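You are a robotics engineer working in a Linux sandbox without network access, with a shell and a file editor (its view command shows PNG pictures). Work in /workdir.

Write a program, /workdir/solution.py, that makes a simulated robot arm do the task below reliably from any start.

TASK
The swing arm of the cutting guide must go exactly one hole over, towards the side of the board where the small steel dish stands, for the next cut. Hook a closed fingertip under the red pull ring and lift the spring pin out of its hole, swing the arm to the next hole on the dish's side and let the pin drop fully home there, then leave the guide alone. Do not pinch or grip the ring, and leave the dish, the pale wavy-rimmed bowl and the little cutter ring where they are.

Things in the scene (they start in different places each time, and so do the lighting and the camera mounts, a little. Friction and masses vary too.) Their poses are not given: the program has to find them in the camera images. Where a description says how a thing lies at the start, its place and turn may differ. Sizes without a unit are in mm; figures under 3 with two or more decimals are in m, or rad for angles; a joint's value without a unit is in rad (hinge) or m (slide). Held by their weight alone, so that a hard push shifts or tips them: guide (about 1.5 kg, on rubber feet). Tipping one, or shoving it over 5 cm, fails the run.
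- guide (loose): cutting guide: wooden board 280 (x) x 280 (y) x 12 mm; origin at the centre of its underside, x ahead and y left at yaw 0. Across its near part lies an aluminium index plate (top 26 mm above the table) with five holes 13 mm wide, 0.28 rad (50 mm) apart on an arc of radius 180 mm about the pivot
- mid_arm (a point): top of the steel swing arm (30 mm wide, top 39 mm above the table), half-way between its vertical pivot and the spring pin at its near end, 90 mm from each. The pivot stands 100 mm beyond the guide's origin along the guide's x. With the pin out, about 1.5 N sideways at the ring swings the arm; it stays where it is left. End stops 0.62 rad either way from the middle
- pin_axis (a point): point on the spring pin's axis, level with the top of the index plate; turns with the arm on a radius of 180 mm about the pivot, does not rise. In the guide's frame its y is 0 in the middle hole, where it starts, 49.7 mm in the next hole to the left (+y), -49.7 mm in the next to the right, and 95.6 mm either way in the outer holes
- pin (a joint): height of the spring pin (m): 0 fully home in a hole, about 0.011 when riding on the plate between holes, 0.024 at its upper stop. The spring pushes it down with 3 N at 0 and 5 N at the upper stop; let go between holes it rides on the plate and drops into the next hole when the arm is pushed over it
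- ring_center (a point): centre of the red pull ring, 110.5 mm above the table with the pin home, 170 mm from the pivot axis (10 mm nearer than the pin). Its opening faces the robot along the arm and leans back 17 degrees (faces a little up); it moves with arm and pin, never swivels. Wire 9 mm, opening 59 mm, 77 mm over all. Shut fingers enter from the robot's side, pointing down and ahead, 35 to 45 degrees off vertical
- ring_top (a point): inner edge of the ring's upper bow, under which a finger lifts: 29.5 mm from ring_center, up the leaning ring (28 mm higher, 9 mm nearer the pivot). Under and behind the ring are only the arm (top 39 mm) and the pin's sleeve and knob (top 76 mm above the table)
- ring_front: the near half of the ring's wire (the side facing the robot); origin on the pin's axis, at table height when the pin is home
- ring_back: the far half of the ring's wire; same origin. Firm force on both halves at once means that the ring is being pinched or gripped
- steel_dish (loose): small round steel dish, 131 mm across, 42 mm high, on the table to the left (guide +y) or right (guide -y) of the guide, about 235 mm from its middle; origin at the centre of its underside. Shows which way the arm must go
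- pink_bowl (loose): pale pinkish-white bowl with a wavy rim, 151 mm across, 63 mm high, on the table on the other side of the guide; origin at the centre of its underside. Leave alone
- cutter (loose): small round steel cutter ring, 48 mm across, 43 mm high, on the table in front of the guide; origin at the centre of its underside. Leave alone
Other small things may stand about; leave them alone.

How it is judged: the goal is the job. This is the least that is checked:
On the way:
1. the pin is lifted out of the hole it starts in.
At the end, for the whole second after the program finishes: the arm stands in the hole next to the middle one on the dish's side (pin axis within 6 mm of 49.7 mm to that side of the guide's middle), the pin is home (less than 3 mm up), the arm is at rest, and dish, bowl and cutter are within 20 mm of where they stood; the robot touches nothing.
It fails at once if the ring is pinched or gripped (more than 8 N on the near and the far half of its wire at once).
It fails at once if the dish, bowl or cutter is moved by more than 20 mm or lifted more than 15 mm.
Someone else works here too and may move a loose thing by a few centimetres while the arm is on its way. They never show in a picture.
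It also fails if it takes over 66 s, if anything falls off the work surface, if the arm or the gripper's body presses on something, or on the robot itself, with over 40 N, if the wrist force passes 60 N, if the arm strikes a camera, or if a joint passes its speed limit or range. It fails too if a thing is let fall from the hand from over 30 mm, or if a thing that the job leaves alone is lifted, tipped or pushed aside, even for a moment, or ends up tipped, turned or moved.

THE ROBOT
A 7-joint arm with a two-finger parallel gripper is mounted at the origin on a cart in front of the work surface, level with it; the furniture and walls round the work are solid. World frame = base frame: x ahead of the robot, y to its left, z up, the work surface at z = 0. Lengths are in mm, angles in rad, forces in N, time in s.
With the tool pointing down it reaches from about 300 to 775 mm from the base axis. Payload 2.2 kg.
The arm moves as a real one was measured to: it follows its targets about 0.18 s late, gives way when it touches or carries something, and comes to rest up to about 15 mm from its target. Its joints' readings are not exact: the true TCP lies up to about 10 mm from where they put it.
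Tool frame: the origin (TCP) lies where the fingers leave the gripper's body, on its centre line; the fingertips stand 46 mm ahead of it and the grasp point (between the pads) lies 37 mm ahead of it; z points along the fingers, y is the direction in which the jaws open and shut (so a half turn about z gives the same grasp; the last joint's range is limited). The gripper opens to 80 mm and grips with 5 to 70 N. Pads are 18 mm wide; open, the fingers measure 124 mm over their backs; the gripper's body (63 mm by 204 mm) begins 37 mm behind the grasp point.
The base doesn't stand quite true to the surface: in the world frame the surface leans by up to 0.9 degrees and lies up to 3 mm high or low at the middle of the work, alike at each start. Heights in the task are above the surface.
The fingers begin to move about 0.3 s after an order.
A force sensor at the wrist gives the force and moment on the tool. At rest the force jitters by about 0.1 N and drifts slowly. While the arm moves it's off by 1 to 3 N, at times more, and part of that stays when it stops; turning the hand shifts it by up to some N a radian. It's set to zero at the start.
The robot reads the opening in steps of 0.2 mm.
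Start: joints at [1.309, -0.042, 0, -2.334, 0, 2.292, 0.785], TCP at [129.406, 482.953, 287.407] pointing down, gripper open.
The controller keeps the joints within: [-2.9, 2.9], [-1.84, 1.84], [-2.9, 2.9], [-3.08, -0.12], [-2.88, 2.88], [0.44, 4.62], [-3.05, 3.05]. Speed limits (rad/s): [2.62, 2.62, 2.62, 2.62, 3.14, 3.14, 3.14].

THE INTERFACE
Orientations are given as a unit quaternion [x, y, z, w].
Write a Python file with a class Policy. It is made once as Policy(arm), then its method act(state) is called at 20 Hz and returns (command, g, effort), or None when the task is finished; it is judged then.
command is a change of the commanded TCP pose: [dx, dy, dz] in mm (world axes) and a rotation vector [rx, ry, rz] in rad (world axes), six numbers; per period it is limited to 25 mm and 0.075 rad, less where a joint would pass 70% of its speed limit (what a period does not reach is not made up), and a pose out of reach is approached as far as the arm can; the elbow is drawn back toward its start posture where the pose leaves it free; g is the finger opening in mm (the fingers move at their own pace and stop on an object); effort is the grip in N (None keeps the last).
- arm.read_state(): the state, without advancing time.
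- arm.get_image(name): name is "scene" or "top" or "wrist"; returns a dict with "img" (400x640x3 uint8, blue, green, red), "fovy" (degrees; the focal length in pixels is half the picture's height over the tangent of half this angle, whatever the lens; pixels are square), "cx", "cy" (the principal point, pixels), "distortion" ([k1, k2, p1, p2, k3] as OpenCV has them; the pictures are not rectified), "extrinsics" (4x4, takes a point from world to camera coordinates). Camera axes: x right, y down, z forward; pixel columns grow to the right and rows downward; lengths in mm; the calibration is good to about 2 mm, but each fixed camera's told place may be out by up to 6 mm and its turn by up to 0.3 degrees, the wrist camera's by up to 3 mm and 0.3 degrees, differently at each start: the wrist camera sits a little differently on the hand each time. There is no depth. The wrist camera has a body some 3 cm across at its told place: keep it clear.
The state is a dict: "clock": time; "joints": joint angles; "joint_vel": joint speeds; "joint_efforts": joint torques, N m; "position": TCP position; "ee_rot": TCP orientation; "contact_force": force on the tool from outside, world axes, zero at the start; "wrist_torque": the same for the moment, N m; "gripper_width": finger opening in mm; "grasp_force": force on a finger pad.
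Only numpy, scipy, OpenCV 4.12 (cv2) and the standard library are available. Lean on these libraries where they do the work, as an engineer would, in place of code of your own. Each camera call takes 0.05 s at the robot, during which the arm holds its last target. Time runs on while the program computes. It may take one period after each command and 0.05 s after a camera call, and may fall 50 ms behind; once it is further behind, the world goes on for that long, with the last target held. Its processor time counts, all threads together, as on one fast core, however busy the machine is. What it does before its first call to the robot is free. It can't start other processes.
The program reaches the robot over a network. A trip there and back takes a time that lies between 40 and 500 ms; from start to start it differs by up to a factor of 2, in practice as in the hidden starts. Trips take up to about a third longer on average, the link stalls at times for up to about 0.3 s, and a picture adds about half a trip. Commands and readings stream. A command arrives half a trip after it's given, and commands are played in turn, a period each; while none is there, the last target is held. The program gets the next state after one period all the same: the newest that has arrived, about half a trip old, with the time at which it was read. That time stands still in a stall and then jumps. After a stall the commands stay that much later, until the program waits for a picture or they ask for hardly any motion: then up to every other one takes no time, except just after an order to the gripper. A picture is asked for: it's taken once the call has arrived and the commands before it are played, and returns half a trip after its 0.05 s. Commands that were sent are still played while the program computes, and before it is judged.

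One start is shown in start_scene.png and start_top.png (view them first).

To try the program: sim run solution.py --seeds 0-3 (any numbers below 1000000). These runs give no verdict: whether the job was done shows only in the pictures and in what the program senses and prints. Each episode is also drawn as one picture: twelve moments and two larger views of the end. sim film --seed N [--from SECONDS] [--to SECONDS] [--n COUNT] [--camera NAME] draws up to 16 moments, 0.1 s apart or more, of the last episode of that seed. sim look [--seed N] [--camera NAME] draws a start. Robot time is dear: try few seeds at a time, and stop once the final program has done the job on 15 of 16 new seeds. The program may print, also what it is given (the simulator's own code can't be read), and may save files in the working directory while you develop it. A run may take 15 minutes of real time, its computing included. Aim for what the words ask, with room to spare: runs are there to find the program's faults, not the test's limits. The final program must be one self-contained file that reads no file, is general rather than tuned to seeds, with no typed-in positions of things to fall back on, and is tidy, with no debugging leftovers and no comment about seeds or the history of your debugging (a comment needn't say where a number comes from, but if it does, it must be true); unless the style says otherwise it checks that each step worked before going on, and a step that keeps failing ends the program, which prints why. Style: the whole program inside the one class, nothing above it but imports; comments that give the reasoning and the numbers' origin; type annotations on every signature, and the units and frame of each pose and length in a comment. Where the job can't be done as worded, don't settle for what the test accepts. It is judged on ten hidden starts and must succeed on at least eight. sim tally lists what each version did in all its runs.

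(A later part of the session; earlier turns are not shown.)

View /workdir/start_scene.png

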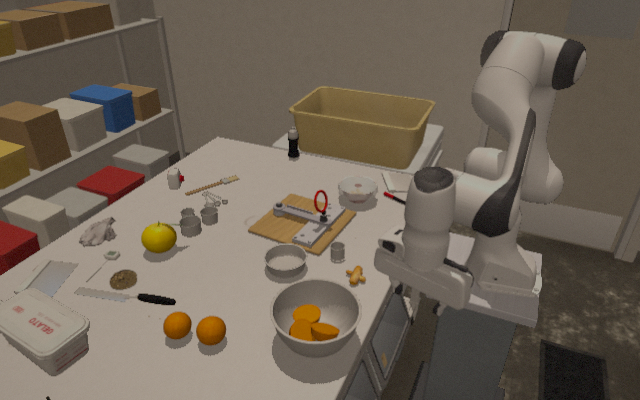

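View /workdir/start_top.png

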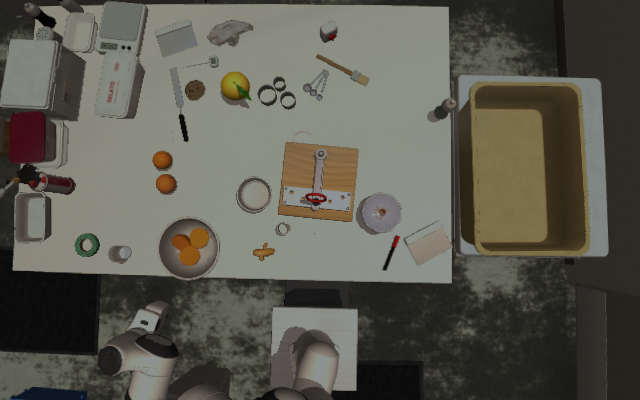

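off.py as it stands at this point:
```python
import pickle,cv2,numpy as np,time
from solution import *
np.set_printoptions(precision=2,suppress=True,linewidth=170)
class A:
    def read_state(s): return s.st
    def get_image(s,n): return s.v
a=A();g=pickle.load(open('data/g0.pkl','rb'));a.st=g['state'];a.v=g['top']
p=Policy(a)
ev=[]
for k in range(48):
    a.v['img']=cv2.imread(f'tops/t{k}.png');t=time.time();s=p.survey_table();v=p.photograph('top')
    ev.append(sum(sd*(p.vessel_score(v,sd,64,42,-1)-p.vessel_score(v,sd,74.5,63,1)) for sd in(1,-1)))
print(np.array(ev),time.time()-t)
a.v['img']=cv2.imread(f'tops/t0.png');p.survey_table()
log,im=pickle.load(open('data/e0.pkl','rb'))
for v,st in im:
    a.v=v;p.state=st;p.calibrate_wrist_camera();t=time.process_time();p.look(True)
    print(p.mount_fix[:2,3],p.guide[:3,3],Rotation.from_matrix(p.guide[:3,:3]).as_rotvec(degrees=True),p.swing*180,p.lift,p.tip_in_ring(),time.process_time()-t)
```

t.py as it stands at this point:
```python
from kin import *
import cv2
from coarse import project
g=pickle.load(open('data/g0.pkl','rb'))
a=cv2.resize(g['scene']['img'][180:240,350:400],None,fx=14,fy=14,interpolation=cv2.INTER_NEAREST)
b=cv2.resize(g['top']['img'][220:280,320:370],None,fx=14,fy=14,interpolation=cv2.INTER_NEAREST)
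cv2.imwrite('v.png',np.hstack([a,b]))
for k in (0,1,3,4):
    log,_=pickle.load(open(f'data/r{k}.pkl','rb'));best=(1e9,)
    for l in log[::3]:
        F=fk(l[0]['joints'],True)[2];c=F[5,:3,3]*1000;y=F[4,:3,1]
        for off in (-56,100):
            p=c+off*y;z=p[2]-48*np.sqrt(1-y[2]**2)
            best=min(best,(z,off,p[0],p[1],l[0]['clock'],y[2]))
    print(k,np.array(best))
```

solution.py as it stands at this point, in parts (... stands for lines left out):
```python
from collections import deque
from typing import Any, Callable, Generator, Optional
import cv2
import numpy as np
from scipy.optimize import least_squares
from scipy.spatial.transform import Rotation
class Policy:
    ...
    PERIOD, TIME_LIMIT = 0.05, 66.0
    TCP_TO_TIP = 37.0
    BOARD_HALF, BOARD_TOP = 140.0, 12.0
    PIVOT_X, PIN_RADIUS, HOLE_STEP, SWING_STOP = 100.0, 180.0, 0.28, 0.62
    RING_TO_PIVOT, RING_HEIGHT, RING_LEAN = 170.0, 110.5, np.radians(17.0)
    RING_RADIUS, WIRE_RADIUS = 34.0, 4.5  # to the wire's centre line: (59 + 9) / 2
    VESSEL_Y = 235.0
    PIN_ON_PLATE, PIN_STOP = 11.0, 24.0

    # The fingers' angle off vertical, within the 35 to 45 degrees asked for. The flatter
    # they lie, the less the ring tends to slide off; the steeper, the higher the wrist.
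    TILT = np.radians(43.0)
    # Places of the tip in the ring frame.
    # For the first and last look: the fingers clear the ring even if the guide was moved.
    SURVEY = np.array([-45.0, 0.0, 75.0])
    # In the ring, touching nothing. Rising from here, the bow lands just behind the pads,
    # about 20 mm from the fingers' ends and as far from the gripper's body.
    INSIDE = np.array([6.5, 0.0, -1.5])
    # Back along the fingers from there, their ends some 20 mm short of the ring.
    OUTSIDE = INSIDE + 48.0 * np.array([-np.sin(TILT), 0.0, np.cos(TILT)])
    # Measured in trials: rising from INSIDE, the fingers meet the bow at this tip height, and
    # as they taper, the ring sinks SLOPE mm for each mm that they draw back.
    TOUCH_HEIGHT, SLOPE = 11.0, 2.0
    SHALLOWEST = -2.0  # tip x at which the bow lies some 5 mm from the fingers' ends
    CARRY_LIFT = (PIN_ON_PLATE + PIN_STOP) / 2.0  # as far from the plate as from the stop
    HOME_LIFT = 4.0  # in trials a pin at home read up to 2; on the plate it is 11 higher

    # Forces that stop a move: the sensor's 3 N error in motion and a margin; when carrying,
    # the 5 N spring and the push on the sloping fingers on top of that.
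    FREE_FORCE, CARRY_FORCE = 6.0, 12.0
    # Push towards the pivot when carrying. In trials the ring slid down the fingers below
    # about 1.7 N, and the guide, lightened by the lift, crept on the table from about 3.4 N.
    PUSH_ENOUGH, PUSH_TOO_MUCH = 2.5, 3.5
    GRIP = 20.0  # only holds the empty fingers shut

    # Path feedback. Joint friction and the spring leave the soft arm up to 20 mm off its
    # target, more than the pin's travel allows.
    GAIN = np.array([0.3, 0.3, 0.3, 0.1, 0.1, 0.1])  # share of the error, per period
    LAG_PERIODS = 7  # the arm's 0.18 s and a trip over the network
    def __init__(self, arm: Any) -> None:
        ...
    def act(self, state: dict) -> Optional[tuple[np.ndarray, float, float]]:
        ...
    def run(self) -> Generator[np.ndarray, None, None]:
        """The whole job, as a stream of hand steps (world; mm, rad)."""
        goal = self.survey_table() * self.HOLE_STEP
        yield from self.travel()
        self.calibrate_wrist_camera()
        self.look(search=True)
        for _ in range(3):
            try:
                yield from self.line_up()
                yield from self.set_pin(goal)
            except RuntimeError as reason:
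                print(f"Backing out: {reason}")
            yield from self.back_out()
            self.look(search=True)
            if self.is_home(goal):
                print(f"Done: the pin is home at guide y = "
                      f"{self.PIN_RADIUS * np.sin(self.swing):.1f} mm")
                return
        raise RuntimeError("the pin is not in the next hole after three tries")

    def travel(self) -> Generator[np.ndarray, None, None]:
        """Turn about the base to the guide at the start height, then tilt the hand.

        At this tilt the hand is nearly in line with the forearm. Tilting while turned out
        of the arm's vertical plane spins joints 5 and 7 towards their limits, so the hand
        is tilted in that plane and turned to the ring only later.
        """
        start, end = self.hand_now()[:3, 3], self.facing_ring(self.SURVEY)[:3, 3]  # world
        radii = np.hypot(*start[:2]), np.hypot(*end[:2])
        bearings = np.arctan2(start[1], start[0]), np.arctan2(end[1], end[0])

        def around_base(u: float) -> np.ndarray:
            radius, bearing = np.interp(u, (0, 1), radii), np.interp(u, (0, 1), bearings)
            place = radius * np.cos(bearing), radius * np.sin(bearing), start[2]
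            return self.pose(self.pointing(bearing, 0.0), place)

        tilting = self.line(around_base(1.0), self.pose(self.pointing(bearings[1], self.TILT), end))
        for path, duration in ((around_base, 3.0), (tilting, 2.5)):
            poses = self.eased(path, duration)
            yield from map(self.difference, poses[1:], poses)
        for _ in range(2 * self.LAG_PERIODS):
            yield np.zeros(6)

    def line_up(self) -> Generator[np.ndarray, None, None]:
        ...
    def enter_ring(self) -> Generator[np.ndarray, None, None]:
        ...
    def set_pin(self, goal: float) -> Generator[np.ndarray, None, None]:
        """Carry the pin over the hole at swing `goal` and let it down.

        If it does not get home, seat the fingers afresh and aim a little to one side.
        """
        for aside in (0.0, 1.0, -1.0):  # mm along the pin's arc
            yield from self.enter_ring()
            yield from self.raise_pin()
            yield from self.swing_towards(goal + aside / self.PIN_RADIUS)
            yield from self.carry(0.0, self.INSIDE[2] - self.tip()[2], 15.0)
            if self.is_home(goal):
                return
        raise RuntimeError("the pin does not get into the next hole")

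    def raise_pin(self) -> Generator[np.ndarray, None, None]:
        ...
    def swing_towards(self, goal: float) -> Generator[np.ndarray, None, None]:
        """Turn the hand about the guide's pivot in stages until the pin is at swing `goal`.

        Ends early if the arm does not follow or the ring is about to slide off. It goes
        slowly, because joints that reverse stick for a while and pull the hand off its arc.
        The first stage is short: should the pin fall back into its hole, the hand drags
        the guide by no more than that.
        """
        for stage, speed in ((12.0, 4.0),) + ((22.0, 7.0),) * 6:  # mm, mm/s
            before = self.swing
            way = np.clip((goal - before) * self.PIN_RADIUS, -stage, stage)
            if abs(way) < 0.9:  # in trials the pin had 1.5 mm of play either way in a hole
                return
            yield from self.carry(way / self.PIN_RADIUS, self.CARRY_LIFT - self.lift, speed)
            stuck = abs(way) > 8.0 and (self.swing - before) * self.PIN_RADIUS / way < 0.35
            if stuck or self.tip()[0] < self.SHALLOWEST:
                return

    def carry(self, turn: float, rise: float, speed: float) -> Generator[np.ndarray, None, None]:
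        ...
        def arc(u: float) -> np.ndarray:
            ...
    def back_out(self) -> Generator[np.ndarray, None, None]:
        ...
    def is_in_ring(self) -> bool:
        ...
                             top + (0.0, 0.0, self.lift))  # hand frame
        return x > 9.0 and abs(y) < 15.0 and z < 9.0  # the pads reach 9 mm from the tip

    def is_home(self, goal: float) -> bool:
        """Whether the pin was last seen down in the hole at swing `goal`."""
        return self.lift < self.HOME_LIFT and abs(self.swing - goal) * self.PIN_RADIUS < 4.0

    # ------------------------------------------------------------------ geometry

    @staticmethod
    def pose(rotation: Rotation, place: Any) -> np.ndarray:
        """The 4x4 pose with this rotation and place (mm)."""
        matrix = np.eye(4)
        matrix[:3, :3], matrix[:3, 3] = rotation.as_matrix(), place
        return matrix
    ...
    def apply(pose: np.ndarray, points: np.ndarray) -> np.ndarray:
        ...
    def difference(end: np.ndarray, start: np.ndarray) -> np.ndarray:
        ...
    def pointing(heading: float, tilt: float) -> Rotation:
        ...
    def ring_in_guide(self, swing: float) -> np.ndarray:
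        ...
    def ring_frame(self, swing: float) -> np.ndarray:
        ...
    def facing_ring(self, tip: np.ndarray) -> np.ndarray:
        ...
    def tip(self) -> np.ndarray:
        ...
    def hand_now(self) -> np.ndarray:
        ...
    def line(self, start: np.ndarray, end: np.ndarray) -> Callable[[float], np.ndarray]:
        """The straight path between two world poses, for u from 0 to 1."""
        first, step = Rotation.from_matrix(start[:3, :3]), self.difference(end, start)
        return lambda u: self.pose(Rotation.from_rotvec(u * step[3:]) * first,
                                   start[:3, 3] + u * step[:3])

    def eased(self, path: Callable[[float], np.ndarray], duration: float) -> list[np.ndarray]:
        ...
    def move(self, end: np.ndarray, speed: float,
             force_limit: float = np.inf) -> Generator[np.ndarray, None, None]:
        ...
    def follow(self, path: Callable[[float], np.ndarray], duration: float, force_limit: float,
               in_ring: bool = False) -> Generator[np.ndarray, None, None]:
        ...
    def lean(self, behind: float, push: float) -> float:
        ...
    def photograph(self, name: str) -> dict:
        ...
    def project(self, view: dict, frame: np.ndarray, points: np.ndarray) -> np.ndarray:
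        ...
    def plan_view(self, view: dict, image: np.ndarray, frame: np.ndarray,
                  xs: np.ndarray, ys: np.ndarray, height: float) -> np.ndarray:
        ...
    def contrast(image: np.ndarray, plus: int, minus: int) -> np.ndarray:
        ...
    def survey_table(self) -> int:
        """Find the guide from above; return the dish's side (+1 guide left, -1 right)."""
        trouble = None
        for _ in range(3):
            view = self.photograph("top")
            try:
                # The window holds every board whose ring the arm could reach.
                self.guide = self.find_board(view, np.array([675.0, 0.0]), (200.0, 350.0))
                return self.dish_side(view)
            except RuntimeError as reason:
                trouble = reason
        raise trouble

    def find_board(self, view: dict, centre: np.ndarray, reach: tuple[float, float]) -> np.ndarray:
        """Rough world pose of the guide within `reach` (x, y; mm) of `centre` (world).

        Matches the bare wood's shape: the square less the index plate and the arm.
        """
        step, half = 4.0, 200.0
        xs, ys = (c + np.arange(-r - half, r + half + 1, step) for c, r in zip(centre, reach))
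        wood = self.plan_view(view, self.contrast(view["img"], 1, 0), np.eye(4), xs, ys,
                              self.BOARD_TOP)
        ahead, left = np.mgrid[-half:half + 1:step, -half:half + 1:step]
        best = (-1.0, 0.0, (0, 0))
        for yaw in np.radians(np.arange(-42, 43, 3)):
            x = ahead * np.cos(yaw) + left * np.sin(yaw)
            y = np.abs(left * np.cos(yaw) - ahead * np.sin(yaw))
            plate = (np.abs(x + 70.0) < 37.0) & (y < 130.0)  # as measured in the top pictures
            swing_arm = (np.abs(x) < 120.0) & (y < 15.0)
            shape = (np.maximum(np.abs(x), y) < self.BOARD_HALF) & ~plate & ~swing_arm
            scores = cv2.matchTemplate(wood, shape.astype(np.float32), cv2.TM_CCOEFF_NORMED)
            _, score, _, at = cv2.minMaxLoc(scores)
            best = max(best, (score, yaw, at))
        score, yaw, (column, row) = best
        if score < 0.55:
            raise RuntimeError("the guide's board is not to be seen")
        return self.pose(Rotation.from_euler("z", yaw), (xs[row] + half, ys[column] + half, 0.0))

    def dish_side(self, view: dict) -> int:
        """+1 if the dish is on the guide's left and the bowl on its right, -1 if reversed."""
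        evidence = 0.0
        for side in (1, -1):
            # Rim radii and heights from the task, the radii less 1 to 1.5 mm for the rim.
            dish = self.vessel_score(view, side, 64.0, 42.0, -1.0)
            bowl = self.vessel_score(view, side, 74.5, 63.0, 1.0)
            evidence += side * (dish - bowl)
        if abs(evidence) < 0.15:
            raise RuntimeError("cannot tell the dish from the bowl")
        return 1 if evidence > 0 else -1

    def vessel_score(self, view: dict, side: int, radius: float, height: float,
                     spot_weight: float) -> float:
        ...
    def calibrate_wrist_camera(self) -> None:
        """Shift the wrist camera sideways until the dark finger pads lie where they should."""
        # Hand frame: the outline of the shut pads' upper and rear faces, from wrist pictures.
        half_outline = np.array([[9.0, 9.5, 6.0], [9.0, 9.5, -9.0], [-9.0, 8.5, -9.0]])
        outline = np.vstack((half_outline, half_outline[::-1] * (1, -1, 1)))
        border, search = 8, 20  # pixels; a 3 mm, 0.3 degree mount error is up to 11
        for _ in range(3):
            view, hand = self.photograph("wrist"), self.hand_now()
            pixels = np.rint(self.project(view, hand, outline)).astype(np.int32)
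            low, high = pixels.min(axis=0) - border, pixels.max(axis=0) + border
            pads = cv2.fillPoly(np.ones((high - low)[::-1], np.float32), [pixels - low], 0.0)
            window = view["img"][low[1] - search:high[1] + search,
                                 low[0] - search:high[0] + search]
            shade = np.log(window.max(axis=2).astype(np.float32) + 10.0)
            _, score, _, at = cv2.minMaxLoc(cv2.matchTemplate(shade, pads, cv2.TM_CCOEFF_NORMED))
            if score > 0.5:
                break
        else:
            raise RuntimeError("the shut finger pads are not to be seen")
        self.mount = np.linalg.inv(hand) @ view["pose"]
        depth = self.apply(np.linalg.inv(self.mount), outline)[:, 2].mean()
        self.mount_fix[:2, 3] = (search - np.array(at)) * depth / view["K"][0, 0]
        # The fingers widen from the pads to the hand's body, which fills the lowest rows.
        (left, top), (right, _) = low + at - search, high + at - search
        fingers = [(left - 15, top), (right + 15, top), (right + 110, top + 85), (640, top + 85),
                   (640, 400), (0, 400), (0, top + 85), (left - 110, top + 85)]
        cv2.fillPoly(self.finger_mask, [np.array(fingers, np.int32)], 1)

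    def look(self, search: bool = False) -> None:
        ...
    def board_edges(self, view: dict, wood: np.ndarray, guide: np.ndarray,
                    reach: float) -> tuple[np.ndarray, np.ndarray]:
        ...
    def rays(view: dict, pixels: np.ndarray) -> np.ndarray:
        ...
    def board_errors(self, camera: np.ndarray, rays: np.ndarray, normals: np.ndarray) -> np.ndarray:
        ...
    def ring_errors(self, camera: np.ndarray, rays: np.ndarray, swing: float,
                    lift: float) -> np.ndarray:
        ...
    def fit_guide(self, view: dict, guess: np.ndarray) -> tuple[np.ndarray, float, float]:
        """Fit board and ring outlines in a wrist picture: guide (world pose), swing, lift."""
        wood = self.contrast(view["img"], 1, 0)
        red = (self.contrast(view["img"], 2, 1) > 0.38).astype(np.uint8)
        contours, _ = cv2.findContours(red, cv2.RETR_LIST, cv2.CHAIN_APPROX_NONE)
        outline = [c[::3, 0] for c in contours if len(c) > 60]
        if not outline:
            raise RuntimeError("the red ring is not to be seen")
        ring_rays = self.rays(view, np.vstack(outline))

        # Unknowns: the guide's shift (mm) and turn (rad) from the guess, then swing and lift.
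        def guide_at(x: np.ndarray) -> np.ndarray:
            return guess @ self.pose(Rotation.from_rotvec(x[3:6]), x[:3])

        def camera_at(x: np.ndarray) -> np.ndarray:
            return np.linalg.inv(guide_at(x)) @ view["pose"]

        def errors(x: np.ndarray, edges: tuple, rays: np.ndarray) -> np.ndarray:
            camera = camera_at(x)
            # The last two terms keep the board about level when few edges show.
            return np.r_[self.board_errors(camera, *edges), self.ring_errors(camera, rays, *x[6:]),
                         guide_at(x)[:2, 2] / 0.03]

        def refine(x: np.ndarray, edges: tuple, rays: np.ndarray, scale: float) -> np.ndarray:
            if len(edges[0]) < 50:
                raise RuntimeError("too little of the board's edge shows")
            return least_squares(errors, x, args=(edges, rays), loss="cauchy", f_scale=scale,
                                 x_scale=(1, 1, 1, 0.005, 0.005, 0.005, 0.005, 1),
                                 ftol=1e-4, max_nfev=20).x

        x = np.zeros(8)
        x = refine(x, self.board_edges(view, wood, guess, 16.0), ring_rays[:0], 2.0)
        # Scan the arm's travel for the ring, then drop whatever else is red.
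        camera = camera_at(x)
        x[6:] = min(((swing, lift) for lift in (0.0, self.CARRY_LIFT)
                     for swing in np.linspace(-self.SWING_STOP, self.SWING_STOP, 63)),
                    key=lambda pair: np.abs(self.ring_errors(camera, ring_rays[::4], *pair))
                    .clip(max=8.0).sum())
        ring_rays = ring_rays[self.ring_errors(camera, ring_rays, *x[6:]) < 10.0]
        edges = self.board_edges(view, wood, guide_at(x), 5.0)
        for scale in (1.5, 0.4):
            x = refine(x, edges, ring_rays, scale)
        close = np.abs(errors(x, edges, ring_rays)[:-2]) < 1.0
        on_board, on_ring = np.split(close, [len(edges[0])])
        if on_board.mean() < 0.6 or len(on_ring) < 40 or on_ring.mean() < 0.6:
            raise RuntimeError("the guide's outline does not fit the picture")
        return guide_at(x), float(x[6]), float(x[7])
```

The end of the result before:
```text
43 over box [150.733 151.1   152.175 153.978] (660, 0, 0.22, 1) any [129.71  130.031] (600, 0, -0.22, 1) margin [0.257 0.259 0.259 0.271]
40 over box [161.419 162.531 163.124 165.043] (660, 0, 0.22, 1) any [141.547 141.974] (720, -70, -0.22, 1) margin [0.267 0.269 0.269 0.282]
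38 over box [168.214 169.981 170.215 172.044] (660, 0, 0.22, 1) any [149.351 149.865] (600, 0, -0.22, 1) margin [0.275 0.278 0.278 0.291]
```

```bash
cd /workdir; cat > edit.py <<'E'
s=open('solution.py').read()
def rep(a,b):
    global s
    assert s.count(a)==1,a
    s=s.replace(a,b)
rep('''    # The fingers' angle off vertical, within the 35 to 45 degrees asked for. The flatter
    # they lie, the less the ring tends to slide off; the steeper, the higher the wrist.
    TILT = np.radians(43.0)''','''    # The fingers' angle off vertical, the middle of the range asked for. Steeper, the ring
    # slides off more easily; flatter, the wrist sinks towards things in front of the guide.
    TILT = np.radians(40.0)''')
rep('''((22.0, 7.0),) * 6:  # mm, mm/s
            before = self.swing
            way = np.clip((goal - before) * self.PIN_RADIUS, -stage, stage)
            if abs(way) < 0.9:  # in trials the pin had 1.5 mm of play either way in a hole
                return
''','''((22.0, 7.0),) * 4:  # mm, mm/s
            before = self.swing
            way = (goal - before) * self.PIN_RADIUS
            if abs(way) < 1.5:  # in trials the pin had that much play either way in a hole
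                return
            # Aim a little short: going on is quick, reversing the joints is slow.
            way = np.clip(way - 0.7 * np.sign(way), -stage, stage)
''')
open('solution.py','w').write(s)
E
python3 edit.py; cat solution.py wrap.txt > dev.py; sim run dev.py --seeds 6,20,25,45
```

```text
seed 6: ran (40.82 s, 0.06 s of it while the program computed)
  peaks (forces smoothed over 0.04 s; joint_speed as a share of its limit): {'wrist_N': 6.48, 'joint_speed': 0.36}
  printed:
    side -1 [671. -74.]
    fix [-2.8 -1.8]
      6.3 run        n1 y   0.3 h   1.1 tip [-49.6   1.6  73.4] F [ 0.7 -1.   0.8] g [674.7 -76.6   5.8] [-1.1 -0.1 -2. ]
      8.5 line_up    n1 y   0.3 h   1.7 tip [-23.8   1.3  36.6] F [-0.2 -0.   0.2] g [673.7 -76.5   5.6] [-1.1 -0.2 -2. ]
     11.1 enter_ring n1 y   0.0 h   1.5 tip [ 6.8  1.6 -0.9] F [-0.  -0.  -0.1] g [673.  -76.5   5.8] [-1.2 -0.2 -2. ]
     14.4 raise_pin  n1 y   3.4 h  20.7 tip [ 6.8  1.1 28.4] F [-1.6 -1.2 -6. ] g [673.7 -77.2   5.9] [-1.1 -0.3 -1.9]
     19.0 swing_towards n1 y  -5.4 h  18.4 tip [ 4.6  0.3 30.2] F [-2.6  1.6 -5.6] g [673.8 -77.8   5.4] [-1.1 -0.3 -1.9]
     23.1 swing_towards n1 y -24.4 h  18.2 tip [ 4.4  0.2 30.3] F [-2.7  1.6 -5.8] g [675.  -79.1   4.3] [-1.3 -0.3 -1.7]
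     27.3 swing_towards n1 y -41.9 h  19.1 tip [ 4.1  0.3 31. ] F [-2.4  1.6 -5.5] g [677.  -80.9   3. ] [-1.2 -0.3 -1.4]
     29.3 swing_towards n1 y -46.3 h  17.8 tip [ 3.9  0.2 29.7] F [-2.4  1.6 -5.8] g [678.3 -81.7   2.7] [-1.3 -0.3 -1.2]
     30.7 swing_towards n1 y -47.0 h  17.4 tip [ 3.7  0.2 29.2] F [-2.7  1.9 -5.5] g [678.5 -81.8   2.6] [-1.3 -0.3 -1.2]
     34.7 set_pin    n1 y -48.5 h   1.7 tip [ 6.   1.9 -2.7] F [0.4 0.2 0.2] g [678.8 -81.    2.5] [-1.4 -0.3 -1.1]
     34.7 back_out   n1 y -48.4 h   1.6 tip [ 5.8  1.5 -2.7] F [0.4 0.2 0.2] g [678.8 -81.    2.5] [-1.3 -0.3 -1.1]
     39.2 run        n1 y -48.1 h  -0.1 tip [-47.4   2.5  72.6] F [ 0.3  0.4 -0. ] g [679.6 -81.5   3.2] [-1.3  0.  -1.1]
    Done: the pin is home at guide y = -48.1 mm
    qmin [-1.3 -0.  -0.5 -2.6 -0.4  2.3  0.1] qmax [ 1.3  0.7  1.  -2.2  0.2  3.6  0.8]
    saved 8
seed 20: ran (41.11 s)
  peaks (forces smoothed over 0.04 s; joint_speed as a share of its limit): {'wrist_N': 6.4, 'joint_speed': 0.51}
  printed:
    side -1 [ 647. -114.]
    fix [-1.8 -1.1]
      6.3 run        n1 y   0.2 h   0.7 tip [-47.8  -5.5  73.3] F [ 0.6 -0.5  1.1] g [ 648.1 -109.1    4.5] [-1.1  0.1  1.3]
      8.7 line_up    n1 y   0.4 h   1.4 tip [-23.5   0.8  36.9] F [ 0.1 -0.3 -0.6] g [ 646.9 -109.     4.2] [-1.  -0.   1.4]
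     11.3 enter_ring n1 y   0.0 h   1.3 tip [ 6.5  1.1 -0.4] F [-0.2  0.1  0.4] g [ 646.4 -109.1    4.4] [-1.2 -0.   1.4]
     14.4 raise_pin  n1 y   2.6 h  18.2 tip [ 6.7  0.8 27.4] F [-1.8 -1.  -5.6] g [ 647.  -110.     4.4] [-1.  -0.1  1.4]
     18.4 swing_towards n1 y  -6.2 h  17.9 tip [ 3.4  0.2 32.7] F [-2.3  1.9 -5.2] g [ 648.1 -111.2    3.8] [-1.1 -0.1  1.5]
     22.4 swing_towards n1 y -25.0 h  18.6 tip [ 3.2  0.1 33.7] F [-2.2  1.5 -5.6] g [ 649.4 -112.7    2.7] [-1.3 -0.1  1.6]
     26.4 swing_towards n1 y -42.9 h  18.4 tip [ 3.   0.1 33.7] F [-2.4  1.8 -5.3] g [ 651.  -114.7    1.5] [-1.3 -0.1  1.9]
     28.2 swing_towards n1 y -46.1 h  17.7 tip [ 2.9  0.1 33. ] F [-2.1  1.9 -5.3] g [ 652.3 -115.5    1.3] [-1.3 -0.1  2.1]
     29.5 swing_towards n1 y -47.6 h  17.9 tip [ 2.8  0.  33.1] F [-2.1  1.8 -5.3] g [ 652.9 -115.8    1.2] [-1.4 -0.1  2.2]
     33.7 set_pin    n1 y -48.4 h   1.2 tip [ 3.9 -0.5 -1.2] F [0.  0.4 0.2] g [ 652.9 -114.9    0.9] [-1.5 -0.1  2.2]
     33.7 back_out   n1 y -48.4 h   1.2 tip [ 3.9 -0.5 -1.2] F [0.  0.4 0.2] g [ 652.9 -114.9    1. ] [-1.5 -0.   2.2]
     39.5 run        n1 y -48.2 h  -0.6 tip [-47.5   3.   72.6] F [0.1 0.2 0.3] g [ 653.7 -115.6    1.7] [-1.4  0.3  2.2]
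    Done: the pin is home at guide y = -48.2 mm
    qmin [-1.6 -0.  -0.5 -2.6 -0.4  2.3 -0.1] qmax [ 1.3  0.8  1.2 -2.2  0.2  3.6  0.8]
    saved 7
seed 25: ran (36.12 s, 0.07 s of it while the program computed)
  peaks (forces smoothed over 0.04 s; joint_speed as a share of its limit): {'wrist_N': 7.28, 'joint_speed': 0.6}
  printed:
    side 1 [ 619. -114.]
    fix [ 1.4 -1.8]
      6.3 run        n1 y  -0.3 h   1.5 tip [-55.   -2.   76.3] F [-0.1  0.2  0.2] g [ 628.3 -114.5    4. ] [-1.  -0.3 -2.1]
      8.4 line_up    n1 y  -0.1 h   1.8 tip [-23.5  -0.3  37.2] F [ 0.1 -0.1 -0. ] g [ 627.1 -114.6    3.5] [-0.9 -0.3 -2. ]
     10.9 enter_ring n1 y  -0.5 h   1.5 tip [ 7.   0.5 -0.6] F [-0.3  0.2  0.2] g [ 626.4 -114.8    3.6] [-1.1 -0.4 -2.1]
     14.5 raise_pin  n1 y   0.2 h  18.1 tip [ 7.1  0.4 28.2] F [-2.  -0.6 -5.6] g [ 627.  -115.6    3.6] [-0.9 -0.4 -2. ]
     18.4 swing_towards n1 y  11.5 h  17.7 tip [ 7.   0.5 27.7] F [-2.2 -1.3 -5.6] g [ 627.6 -115.5    4. ] [-1.  -0.4 -2. ]
     23.5 swing_towards n1 y  32.5 h  16.1 tip [ 5.5  0.6 29.2] F [-2.3 -1.5 -5.4] g [ 628.5 -115.5    4.9] [-1.  -0.4 -1.9]
     26.8 swing_towards n1 y  49.1 h  16.7 tip [ 5.4  0.6 29.8] F [-2.5 -1.5 -5.4] g [ 628.9 -115.8    5.5] [-0.8 -0.4 -1.9]
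     30.9 set_pin    n1 y  50.5 h   1.8 tip [ 9.1 -1.7 -1. ] F [ 0.1  0.1 -0.1] g [ 628.8 -115.     5.2] [-0.9 -0.3 -1.9]
     30.9 back_out   n1 y  50.5 h   1.8 tip [ 9.  -1.6 -1. ] F [ 0.1  0.1 -0.1] g [ 628.8 -115.     5.1] [-0.9 -0.3 -1.9]
     34.5 run        n1 y  50.3 h   1.0 tip [-47.6  -0.6  72.3] F [ 0.1  0.1 -0.3] g [ 630.1 -115.2    5.8] [-0.9 -0.2 -2.1]
    Done: the pin is home at guide y = 50.3 mm
    qmin [-0.5 -0.  -0.5 -2.7 -0.2  2.3  0.6] qmax [ 1.3  0.5  0.2 -2.3  0.6  3.6  0.8]
    saved 5
seed 45: ran (37.52 s, 0.05 s of it while the program computed)
  peaks (forces smoothed over 0.04 s; joint_speed as a share of its limit): {'wrist_N': 7.61, 'joint_speed': 0.35}
  printed:
    side 1 [623.  50.]
    fix [ 0.  -1.4]
      6.3 run        n1 y  -0.3 h   1.1 tip [-42.7   0.3  77. ] F [-0.7 -0.7  0.4] g [619.9  50.2   2.4] [-1.  -0.3  7.8]
      8.3 line_up    n1 y  -0.1 h   1.9 tip [-23.7  -0.2  36.8] F [-0.   0.3 -0.5] g [619.1  50.3   2.3] [-1.  -0.3  7.9]
     10.8 enter_ring n1 y  -0.5 h   1.5 tip [ 6.8  0.3 -0.6] F [ 0.2 -0.5  0.1] g [618.5  50.3   2.4] [-1.1 -0.3  7.8]
     14.8 raise_pin  n1 y  -0.0 h  16.6 tip [ 6.7  0.1 28.1] F [-2.4 -1.6 -5.5] g [619.3  49.7   2.4] [-1.  -0.4  7.9]
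     18.8 swing_towards n1 y  11.3 h  16.8 tip [ 6.2  0.2 29.1] F [-1.1 -1.9 -5.3] g [619.8  49.8   2.7] [-1.  -0.4  7.9]
     23.8 swing_towards n1 y  32.4 h  15.0 tip [ 4.9  0.3 29.8] F [-2.7 -1.7 -4.9] g [620.4  49.8   3.5] [-1.  -0.3  7.9]
     27.3 swing_towards n1 y  48.7 h  16.8 tip [ 4.9  0.3 31.5] F [-2.9 -1.4 -5.3] g [620.8  49.9   4.1] [-0.9 -0.3  8. ]
     31.5 set_pin    n1 y  50.4 h   1.7 tip [ 8.2 -1.3 -1.3] F [ 0.2 -0.3  0.5] g [620.8  50.6   3.8] [-0.8 -0.3  8. ]
     31.5 back_out   n1 y  50.3 h   1.8 tip [ 8.2 -1.2 -1.4] F [ 0.2 -0.3  0.5] g [620.8  50.6   3.9] [-0.9 -0.3  8. ]
     36.0 run        n1 y  49.8 h   0.4 tip [-47.9  -0.4  73.2] F [ 0.2 -0.2  0.4] g [621.9  50.    4.4] [-0.9 -0.   7.7]
    Done: the pin is home at guide y = 49.8 mm
    qmin [ 0.  -0.  -0.7 -2.7 -0.1  2.3  0.6] qmax [ 1.3  0.5  0.  -2.3  0.8  3.7  0.9]
    saved 6
seed 6 drawn, picture: /workdir/pics/film_12_6.png
seed 20 drawn, picture: /workdir/pics/film_12_20.png
seed 25 drawn, picture: /workdir/pics/film_12_25.png
seed 45 drawn, picture: /workdir/pics/film_12_45.png
4 run
```

```bash
cd /workdir; cat > edit.py <<'E'
s=open('solution.py').read()
def rep(a,b):
    global s
    assert s.count(a)==1,a
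    s=s.replace(a,b)
rep('((22.0, 7.0),) * 4','((22.0, 7.0),) * 5')
rep('''            if self.is_home(goal):
                return
        raise RuntimeError("the pin does not get''','''            if self.is_home(goal):
                return
            print(f"Not home: {self.pin_report()}")
        raise RuntimeError("the pin does not get''')
rep('''                print(f"Done: the pin is home at guide y = "
                      f"{self.PIN_RADIUS * np.sin(self.swing):.1f} mm")
''','''                shift = np.linalg.norm(self.guide[:2, 3] - first_place)
                print(f"Done: {self.pin_report()}; the guide is {shift:.0f} mm from where it was")
''')
rep('''        self.look(search=True)
        for _ in range(3):
            try:''','''        self.look(search=True)
        first_place = self.guide[:2, 3].copy()  # world
        for _ in range(3):
            try:''')
rep('''    # ------------------------------------------------------------------ geometry
''','''    def pin_report(self) -> str:
        """Where the pin was last seen, in words."""
        return f"pin at guide y = {self.PIN_RADIUS * np.sin(self.swing):.1f} mm, {self.lift:.1f} mm up"

    # ------------------------------------------------------------------ geometry
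'''.replace('''        return f"pin at guide y = {self.PIN_RADIUS * np.sin(self.swing):.1f} mm, {self.lift:.1f} mm up"''','''        y = self.PIN_RADIUS * np.sin(self.swing)  # guide frame
        return f"pin at y = {y:.1f} mm, {self.lift:.1f} mm up"'''))
rep('''        return lambda u: self.pose(Rotation.from_rotvec(u * step[3:]) * first,
                                   start[:3, 3] + u * step[:3])
''','''
        def path(u: float) -> np.ndarray:
            turn = Rotation.from_rotvec(u * step[3:])
            return self.pose(turn * first, start[:3, 3] + u * step[:3])

        return path
''')
rep('''        x[6:] = min(((swing, lift) for lift in (0.0, self.CARRY_LIFT)
                     for swing in np.linspace(-self.SWING_STOP, self.SWING_STOP, 63)),
                    key=lambda pair: np.abs(self.ring_errors(camera, ring_rays[::4], *pair))
                    .clip(max=8.0).sum())
''','''        trials = [(swing, lift) for lift in (0.0, self.CARRY_LIFT)
                  for swing in np.linspace(-self.SWING_STOP, self.SWING_STOP, 63)]
        misses = np.abs([self.ring_errors(camera, ring_rays[::4], *trial) for trial in trials])
        x[6:] = trials[misses.clip(max=8.0).sum(axis=1).argmin()]
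''')
rep('''                # The window holds every board whose ring the arm could reach.
                self.guide = self.find_board(view, np.array([675.0, 0.0]), (200.0, 350.0))
''','''                # Search the arm's reach ahead, 300 to 775 mm, plus the 70 mm by which the
                # board's centre lies beyond the ring.
                self.guide = self.find_board(view, np.array([608.0, 0.0]), (240.0, 360.0))
''')
rep('''        if score < 0.55:
''','''        if score < 0.55:  # in trials a board in full view scored about 0.9
''')
rep('''        if abs(evidence) < 0.15:
''','''        if abs(evidence) < 0.2:  # in trials it was always beyond 0.5
''')
rep('''        red = (self.contrast(view["img"], 2, 1) > 0.38)''','''        # The threshold lies between the wood's redness, about 0.2, and the ring's, about 0.6.
        red = (self.contrast(view["img"], 2, 1) > 0.38)''')
rep('''        on_board, on_ring = np.split(close, [len(edges[0])])
''','''        on_board, on_ring = np.split(close, [len(edges[0])])
        # Not all can fit: the fingers hide part of the ring and add false outline.
''')
rep('''        # The fingers widen from the pads to the hand's body, which fills the lowest rows.
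''','''        # Pixels, from wrist pictures: the fingers widen from the pads to the gripper's body,
        # which fills the lowest rows.
''')
rep('''        for path, duration in ((around_base, 3.0), (tilting, 2.5)):
''','''        # No feedback is needed this far from things; the times keep the joints at about
        # half their speed limits.
        for path, duration in ((around_base, 3.0), (tilting, 2.5)):
''')
rep('''        step, half = 4.0, 200.0
''','''        step, half = 4.0, 200.0  # mm; half the template holds the board's half diagonal
''')
rep('about 20 mm from the fingers\' ends and as far from the gripper\'s body.','about half-way between the fingers\' ends and the gripper\'s body.')
rep('''In trials the ring slid down the fingers below
    # about 1.7 N, and the guide, lightened by the lift, crept on the table from about 3.4 N.''','''In trials the ring slid down the fingers at
    # about 1.7 N, and the guide, lightened by the lift, slid on the table at about 3.4 N.''')
open('solution.py','w').write(s)
E
python3 edit.py; sed -i 's/tip_in_ring/tip/' off.py; OMP_NUM_THREADS=1 python3 off.py; awk 'length>100' solution.py
python3 - <<'E'
import pickle,numpy as np,cv2
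from solution import Policy
for k in range(3,9):
    log,v=pickle.load(open(f'data/r{k}.pkl','rb'));im=v[3][1]['img'];c=Policy.contrast(im,2,1);w=Policy.contrast(im,1,0)
    print(k,'ring',np.percentile(c[c>.38],[5,50]).round(2),'wood',np.percentile(c[130:200,200:280],[50,99]).round(2),'yellow wood/table',np.median(w[130:200,200:280]).round(2),np.median(w[20:60,250:450]).round(2))
E
cat solution.py wrap.txt > dev.py; cat >> dev.py <<'E'
    missed=False
    def swing_towards(s,goal):
        if not s.missed:
            s.missed=True;goal-=np.sign(goal)*9/180
        yield from super().swing_towards(goal)
E
sim run dev.py --seeds 46
```

```text
[-0.84 -0.88 -0.76  0.7   0.73  0.71 -0.59  0.76  0.72 -0.75 -0.83  0.61 -0.69  0.73  0.97  0.62  0.87  0.72 -0.58  0.76 -0.74  0.7   0.84  0.72  0.97  0.63  0.71  0.74
  0.72  0.9  -0.58  0.83 -0.67 -0.78  0.66 -0.67 -0.72 -0.8  -0.67  0.94  0.82 -0.82  0.65 -0.88  0.88  0.54 -0.95  0.73] 0.06712889671325684
[-1.41 -3.18] [664.05 -64.64   1.38] [ -0.76   0.3  -10.01] -0.5365402803807733 -0.30701223062884403 [-30.64   5.67 108.83] 0.07405163900000034
[-1.41 -2.47] [662.78 -64.81   0.41] [-0.79  0.37 -9.99] -0.43781010918367025 1.4218692181528245 [-29.19   8.52  47.11] 0.07044029600000012
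[-1.41 -2.82] [664.07 -64.98   1.34] [-0.69  0.37 -9.98] -0.45643478558650785 1.334769705316915 [-31.85  40.83  50.37] 0.06836411200000025
3 ring [0.39 0.64] wood [0.14 0.15] yellow wood/table 0.17 0.02
4 ring [0.59 0.65] wood [0.15 0.15] yellow wood/table 0.19 0.03
5 ring [0.58 0.64] wood [0.15 0.16] yellow wood/table 0.17 0.03
6 ring [0.58 0.65] wood [0.12 0.12] yellow wood/table 0.2 0.03
7 ring [0.42 0.54] wood [0.13 0.13] yellow wood/table 0.17 0.03
8 ring [0.6  0.67] wood [0.07 0.11] yellow wood/table 0.17 -0.01
seed 46: ran (52.19 s, 0.06 s of it while the program computed)
  peaks (forces smoothed over 0.04 s; joint_speed as a share of its limit): {'wrist_N': 6.36, 'joint_speed': 0.24}
  printed:
    side -1 [ 708. -120.]
    fix [-0.4  1.1]
      6.3 run        n1 y   0.1 h   0.2 tip [-43.3   3.7  72.8] F [ 0.5 -0.1  0. ] g [ 707.1 -123.7    4.6] [-1.3 -0.2  3.7]
      8.8 line_up    n1 y   0.2 h   1.6 tip [-22.6  -0.3  37.5] F [-0.7 -0.2  0. ] g [ 705.5 -123.3    3.4] [-1.2 -0.4  3.7]
     11.3 enter_ring n1 y  -0.0 h   1.4 tip [ 6.7 -0.2 -0.4] F [ 0.4  0.3 -0.1] g [ 704.9 -123.3    3.5] [-1.3 -0.4  3.7]
     14.3 raise_pin  n1 y   0.3 h  17.2 tip [ 6.8  0.1 27.3] F [-1.2 -0.2 -5.4] g [ 705.6 -124.1    3.5] [-1.3 -0.5  3.7]
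     18.2 swing_towards n1 y -10.0 h  18.4 tip [ 4.4 -0.7 32.9] F [-1.8  1.8 -5.7] g [ 706.2 -124.9    2.9] [-1.3 -0.5  3.7]
     22.2 swing_towards n1 y -29.7 h  19.1 tip [ 4.3 -0.7 33.2] F [-1.7  1.8 -5.6] g [ 707.8 -126.3    1.7] [-1.4 -0.5  3.9]
     24.7 swing_towards n1 y -38.5 h  18.1 tip [ 4.3 -0.7 32.1] F [-1.9  1.6 -5.6] g [ 709.1 -127.3    1.1] [-1.4 -0.4  4.1]
     25.8 swing_towards n1 y -39.9 h  17.8 tip [ 4.3 -0.7 31.9] F [-2.1  1.5 -5.3] g [ 709.7 -127.6    1. ] [-1.4 -0.4  4.2]
     30.0 set_pin    n1 y -40.7 h  12.8 tip [ 5.3 -1.9 -1.4] F [0.7 0.1 0.3] g [ 709.8 -126.8    0.8] [-1.5 -0.4  4.3]
    Not home: pin at y = -40.7 mm, 12.8 mm up
     32.0 enter_ring n1 y -40.6 h  13.0 tip [ 7.  -0.  -3.6] F [0.4 0.1 0.3] g [ 709.9 -126.8    0.9] [-1.4 -0.4  4.4]
     36.1 raise_pin  n1 y -40.3 h  16.2 tip [ 4.8  0.8 29.6] F [-2.  -0.8 -5.6] g [ 710.7 -127.6    1.1] [-1.4 -0.4  4.4]
     39.3 swing_towards n1 y -46.1 h  19.3 tip [ 3.2  0.3 35.1] F [-1.3  1.9 -5.6] g [ 711.2 -128.5    0.8] [-1.4 -0.4  4.4]
     40.5 swing_towards n1 y -48.1 h  17.6 tip [ 3.2  0.3 33.7] F [-1.5  2.1 -5.5] g [ 711.7 -128.7    0.7] [-1.4 -0.4  4.4]
     44.8 set_pin    n1 y -48.6 h   1.6 tip [ 3.9 -0.7 -1.7] F [0.4 0.2 0.2] g [ 712.3 -127.8    0.5] [-1.5 -0.4  4.6]
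     44.8 back_out   n1 y -48.4 h   1.6 tip [ 3.7 -0.3 -2. ] F [0.4 0.2 0.2] g [ 712.4 -127.8    0.4] [-1.4 -0.4  4.7]
     50.5 run        n1 y -48.4 h  -1.0 tip [-49.7   4.4  73.8] F [ 0.8 -0.  -0. ] g [ 713.5 -128.8    1. ] [-1.4  0.   4.6]
    Done: pin at y = -48.4 mm, -1.0 mm up; the guide is 8 mm from where it was
    qmin [-1.3 -0.  -0.5 -2.4 -0.3  2.2 -0.3] qmax [ 1.3  0.8  1.  -2.   0.2  3.5  0.8]
    saved 9
seed 46 drawn, picture: /workdir/pics/film_13_46.png
1 run
```

```bash
cd /workdir; cat > t.py <<'E'
import pickle,cv2,numpy as np
np.set_printoptions(precision=2,suppress=True,linewidth=200)
src=open('solution.py').read()
for k in range(3,10):
  log,views=pickle.load(open(f'data/r{k}.pkl','rb'));out=[]
  for th in ('0.38','0.32','0.27'):
    ns={};exec(src.replace('> 0.38','> '+th),ns)
    class A:
        def read_state(s): return log[0][0]
    p=ns['Policy'](A());it=iter(views)
    def ph(n):
        n,v,s=next(it);p.state=s;return dict(v)
    p.photograph=ph;p.survey_table();p.calibrate_wrist_camera();o=[]
    for i in range(len(views)-2): p.look(i<2 or i==len(views)-3);o.append((p.swing*180,p.lift))
    out.append(np.array(o))
  v=views[3][1];c=p.contrast(v['img'],2,1);w=p.contrast(v['img'],1,0)
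  m=cv2.erode(((w>.12)&(c<.33)).astype(np.uint8),np.ones((7,7)))>0
  print(k,'max change',abs(out[1]-out[0]).max(0),abs(out[2]-out[0]).max(0),'wood red',np.percentile(c[m],[50,99.5]))
E
OMP_NUM_THREADS=1 python3 t.py
```

```text
3 max change [0.48 1.87] [0.63 1.95] wood red [0.14 0.15]
4 max change [0.07 0.26] [0.15 0.61] wood red [0.15 0.16]
5 max change [0.09 0.31] [0.17 0.69] wood red [0.15 0.16]
6 max change [0.16 0.28] [0.22 0.61] wood red [0.12 0.12]
7 max change [0.18 0.57] [0.12 0.71] wood red [0.13 0.14]
8 max change [0.1  0.62] [0.11 0.49] wood red [0.08 0.14]
9 max change [0.17 0.93] [0.23 0.86] wood red [0.08 0.14]
```

```bash
cd /workdir; python3 - <<'E'
s=open('solution.py').read()
s=s.replace('> 0.38','> 0.32').replace("# The threshold lies between the wood's redness, about 0.2, and the ring's, about 0.6.","# In trial pictures the wood's redness was up to 0.16 and the ring's 0.4 to 0.7.")
s=s.replace("HOME_LIFT = 4.0  # in trials a pin at home read up to 2; on the plate it is 11 higher","HOME_LIFT = 4.5  # in trials a pin at home read up to about 2, one on the plate about 13")
open('solution.py','w').write(s)
E
sim run solution.py --seeds 100-103
```

```text
seed 100: ran (36.5 s, 0.06 s of it while the program computed)
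  peaks (forces smoothed over 0.04 s; joint_speed as a share of its limit): {'wrist_N': 6.35, 'joint_speed': 0.24}
  printed:
    Done: pin at y = 50.7 mm, -0.7 mm up; the guide is 2 mm from where it was
seed 101: ran (38.13 s)
  peaks (forces smoothed over 0.04 s; joint_speed as a share of its limit): {'wrist_N': 6.2, 'joint_speed': 0.24}
  printed:
    Done: pin at y = 49.4 mm, 0.4 mm up; the guide is 2 mm from where it was
seed 102: ran (37.08 s)
  peaks (forces smoothed over 0.04 s; joint_speed as a share of its limit): {'wrist_N': 6.22, 'joint_speed': 0.24}
  printed:
    Done: pin at y = 49.1 mm, 0.9 mm up; the guide is 2 mm from where it was
seed 103: ran (37.05 s)
  peaks (forces smoothed over 0.04 s; joint_speed as a share of its limit): {'wrist_N': 6.22, 'joint_speed': 0.54}
  printed:
    Done: pin at y = 48.5 mm, -0.2 mm up; the guide is 3 mm from where it was
seed 100 drawn, picture: /workdir/pics/film_17_100.png
seed 101 drawn, picture: /workdir/pics/film_17_101.png
seed 102 drawn, picture: /workdir/pics/film_17_102.png
seed 103 drawn, picture: /workdir/pics/film_17_103.png
4 run
```

```bash
cd /workdir; cat > ends.py <<'E'
import cv2,numpy as np,sys,glob,os
rows=[]
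for s in sys.argv[1:]:
    f=max(glob.glob(f'pics/film_*_{s}.png'),key=os.path.getmtime);im=cv2.imread(f)
    a=cv2.resize(im[50:175,70:230],(480,375),interpolation=cv2.INTER_CUBIC);b=cv2.resize(im[500:625,970:1130],(480,375),interpolation=cv2.INTER_CUBIC)
    r=np.hstack([a,b,cv2.resize(im[675:,:600],(500,375)),cv2.resize(im[790:1015,760:1060],(500,375),interpolation=cv2.INTER_CUBIC)]);cv2.putText(r,s,(5,25),0,.9,(0,255,255),2);rows.append(r)
cv2.imwrite('v.png',np.vstack(rows))
E
python3 ends.py 100 101 102 103
```

View /workdir/v.png

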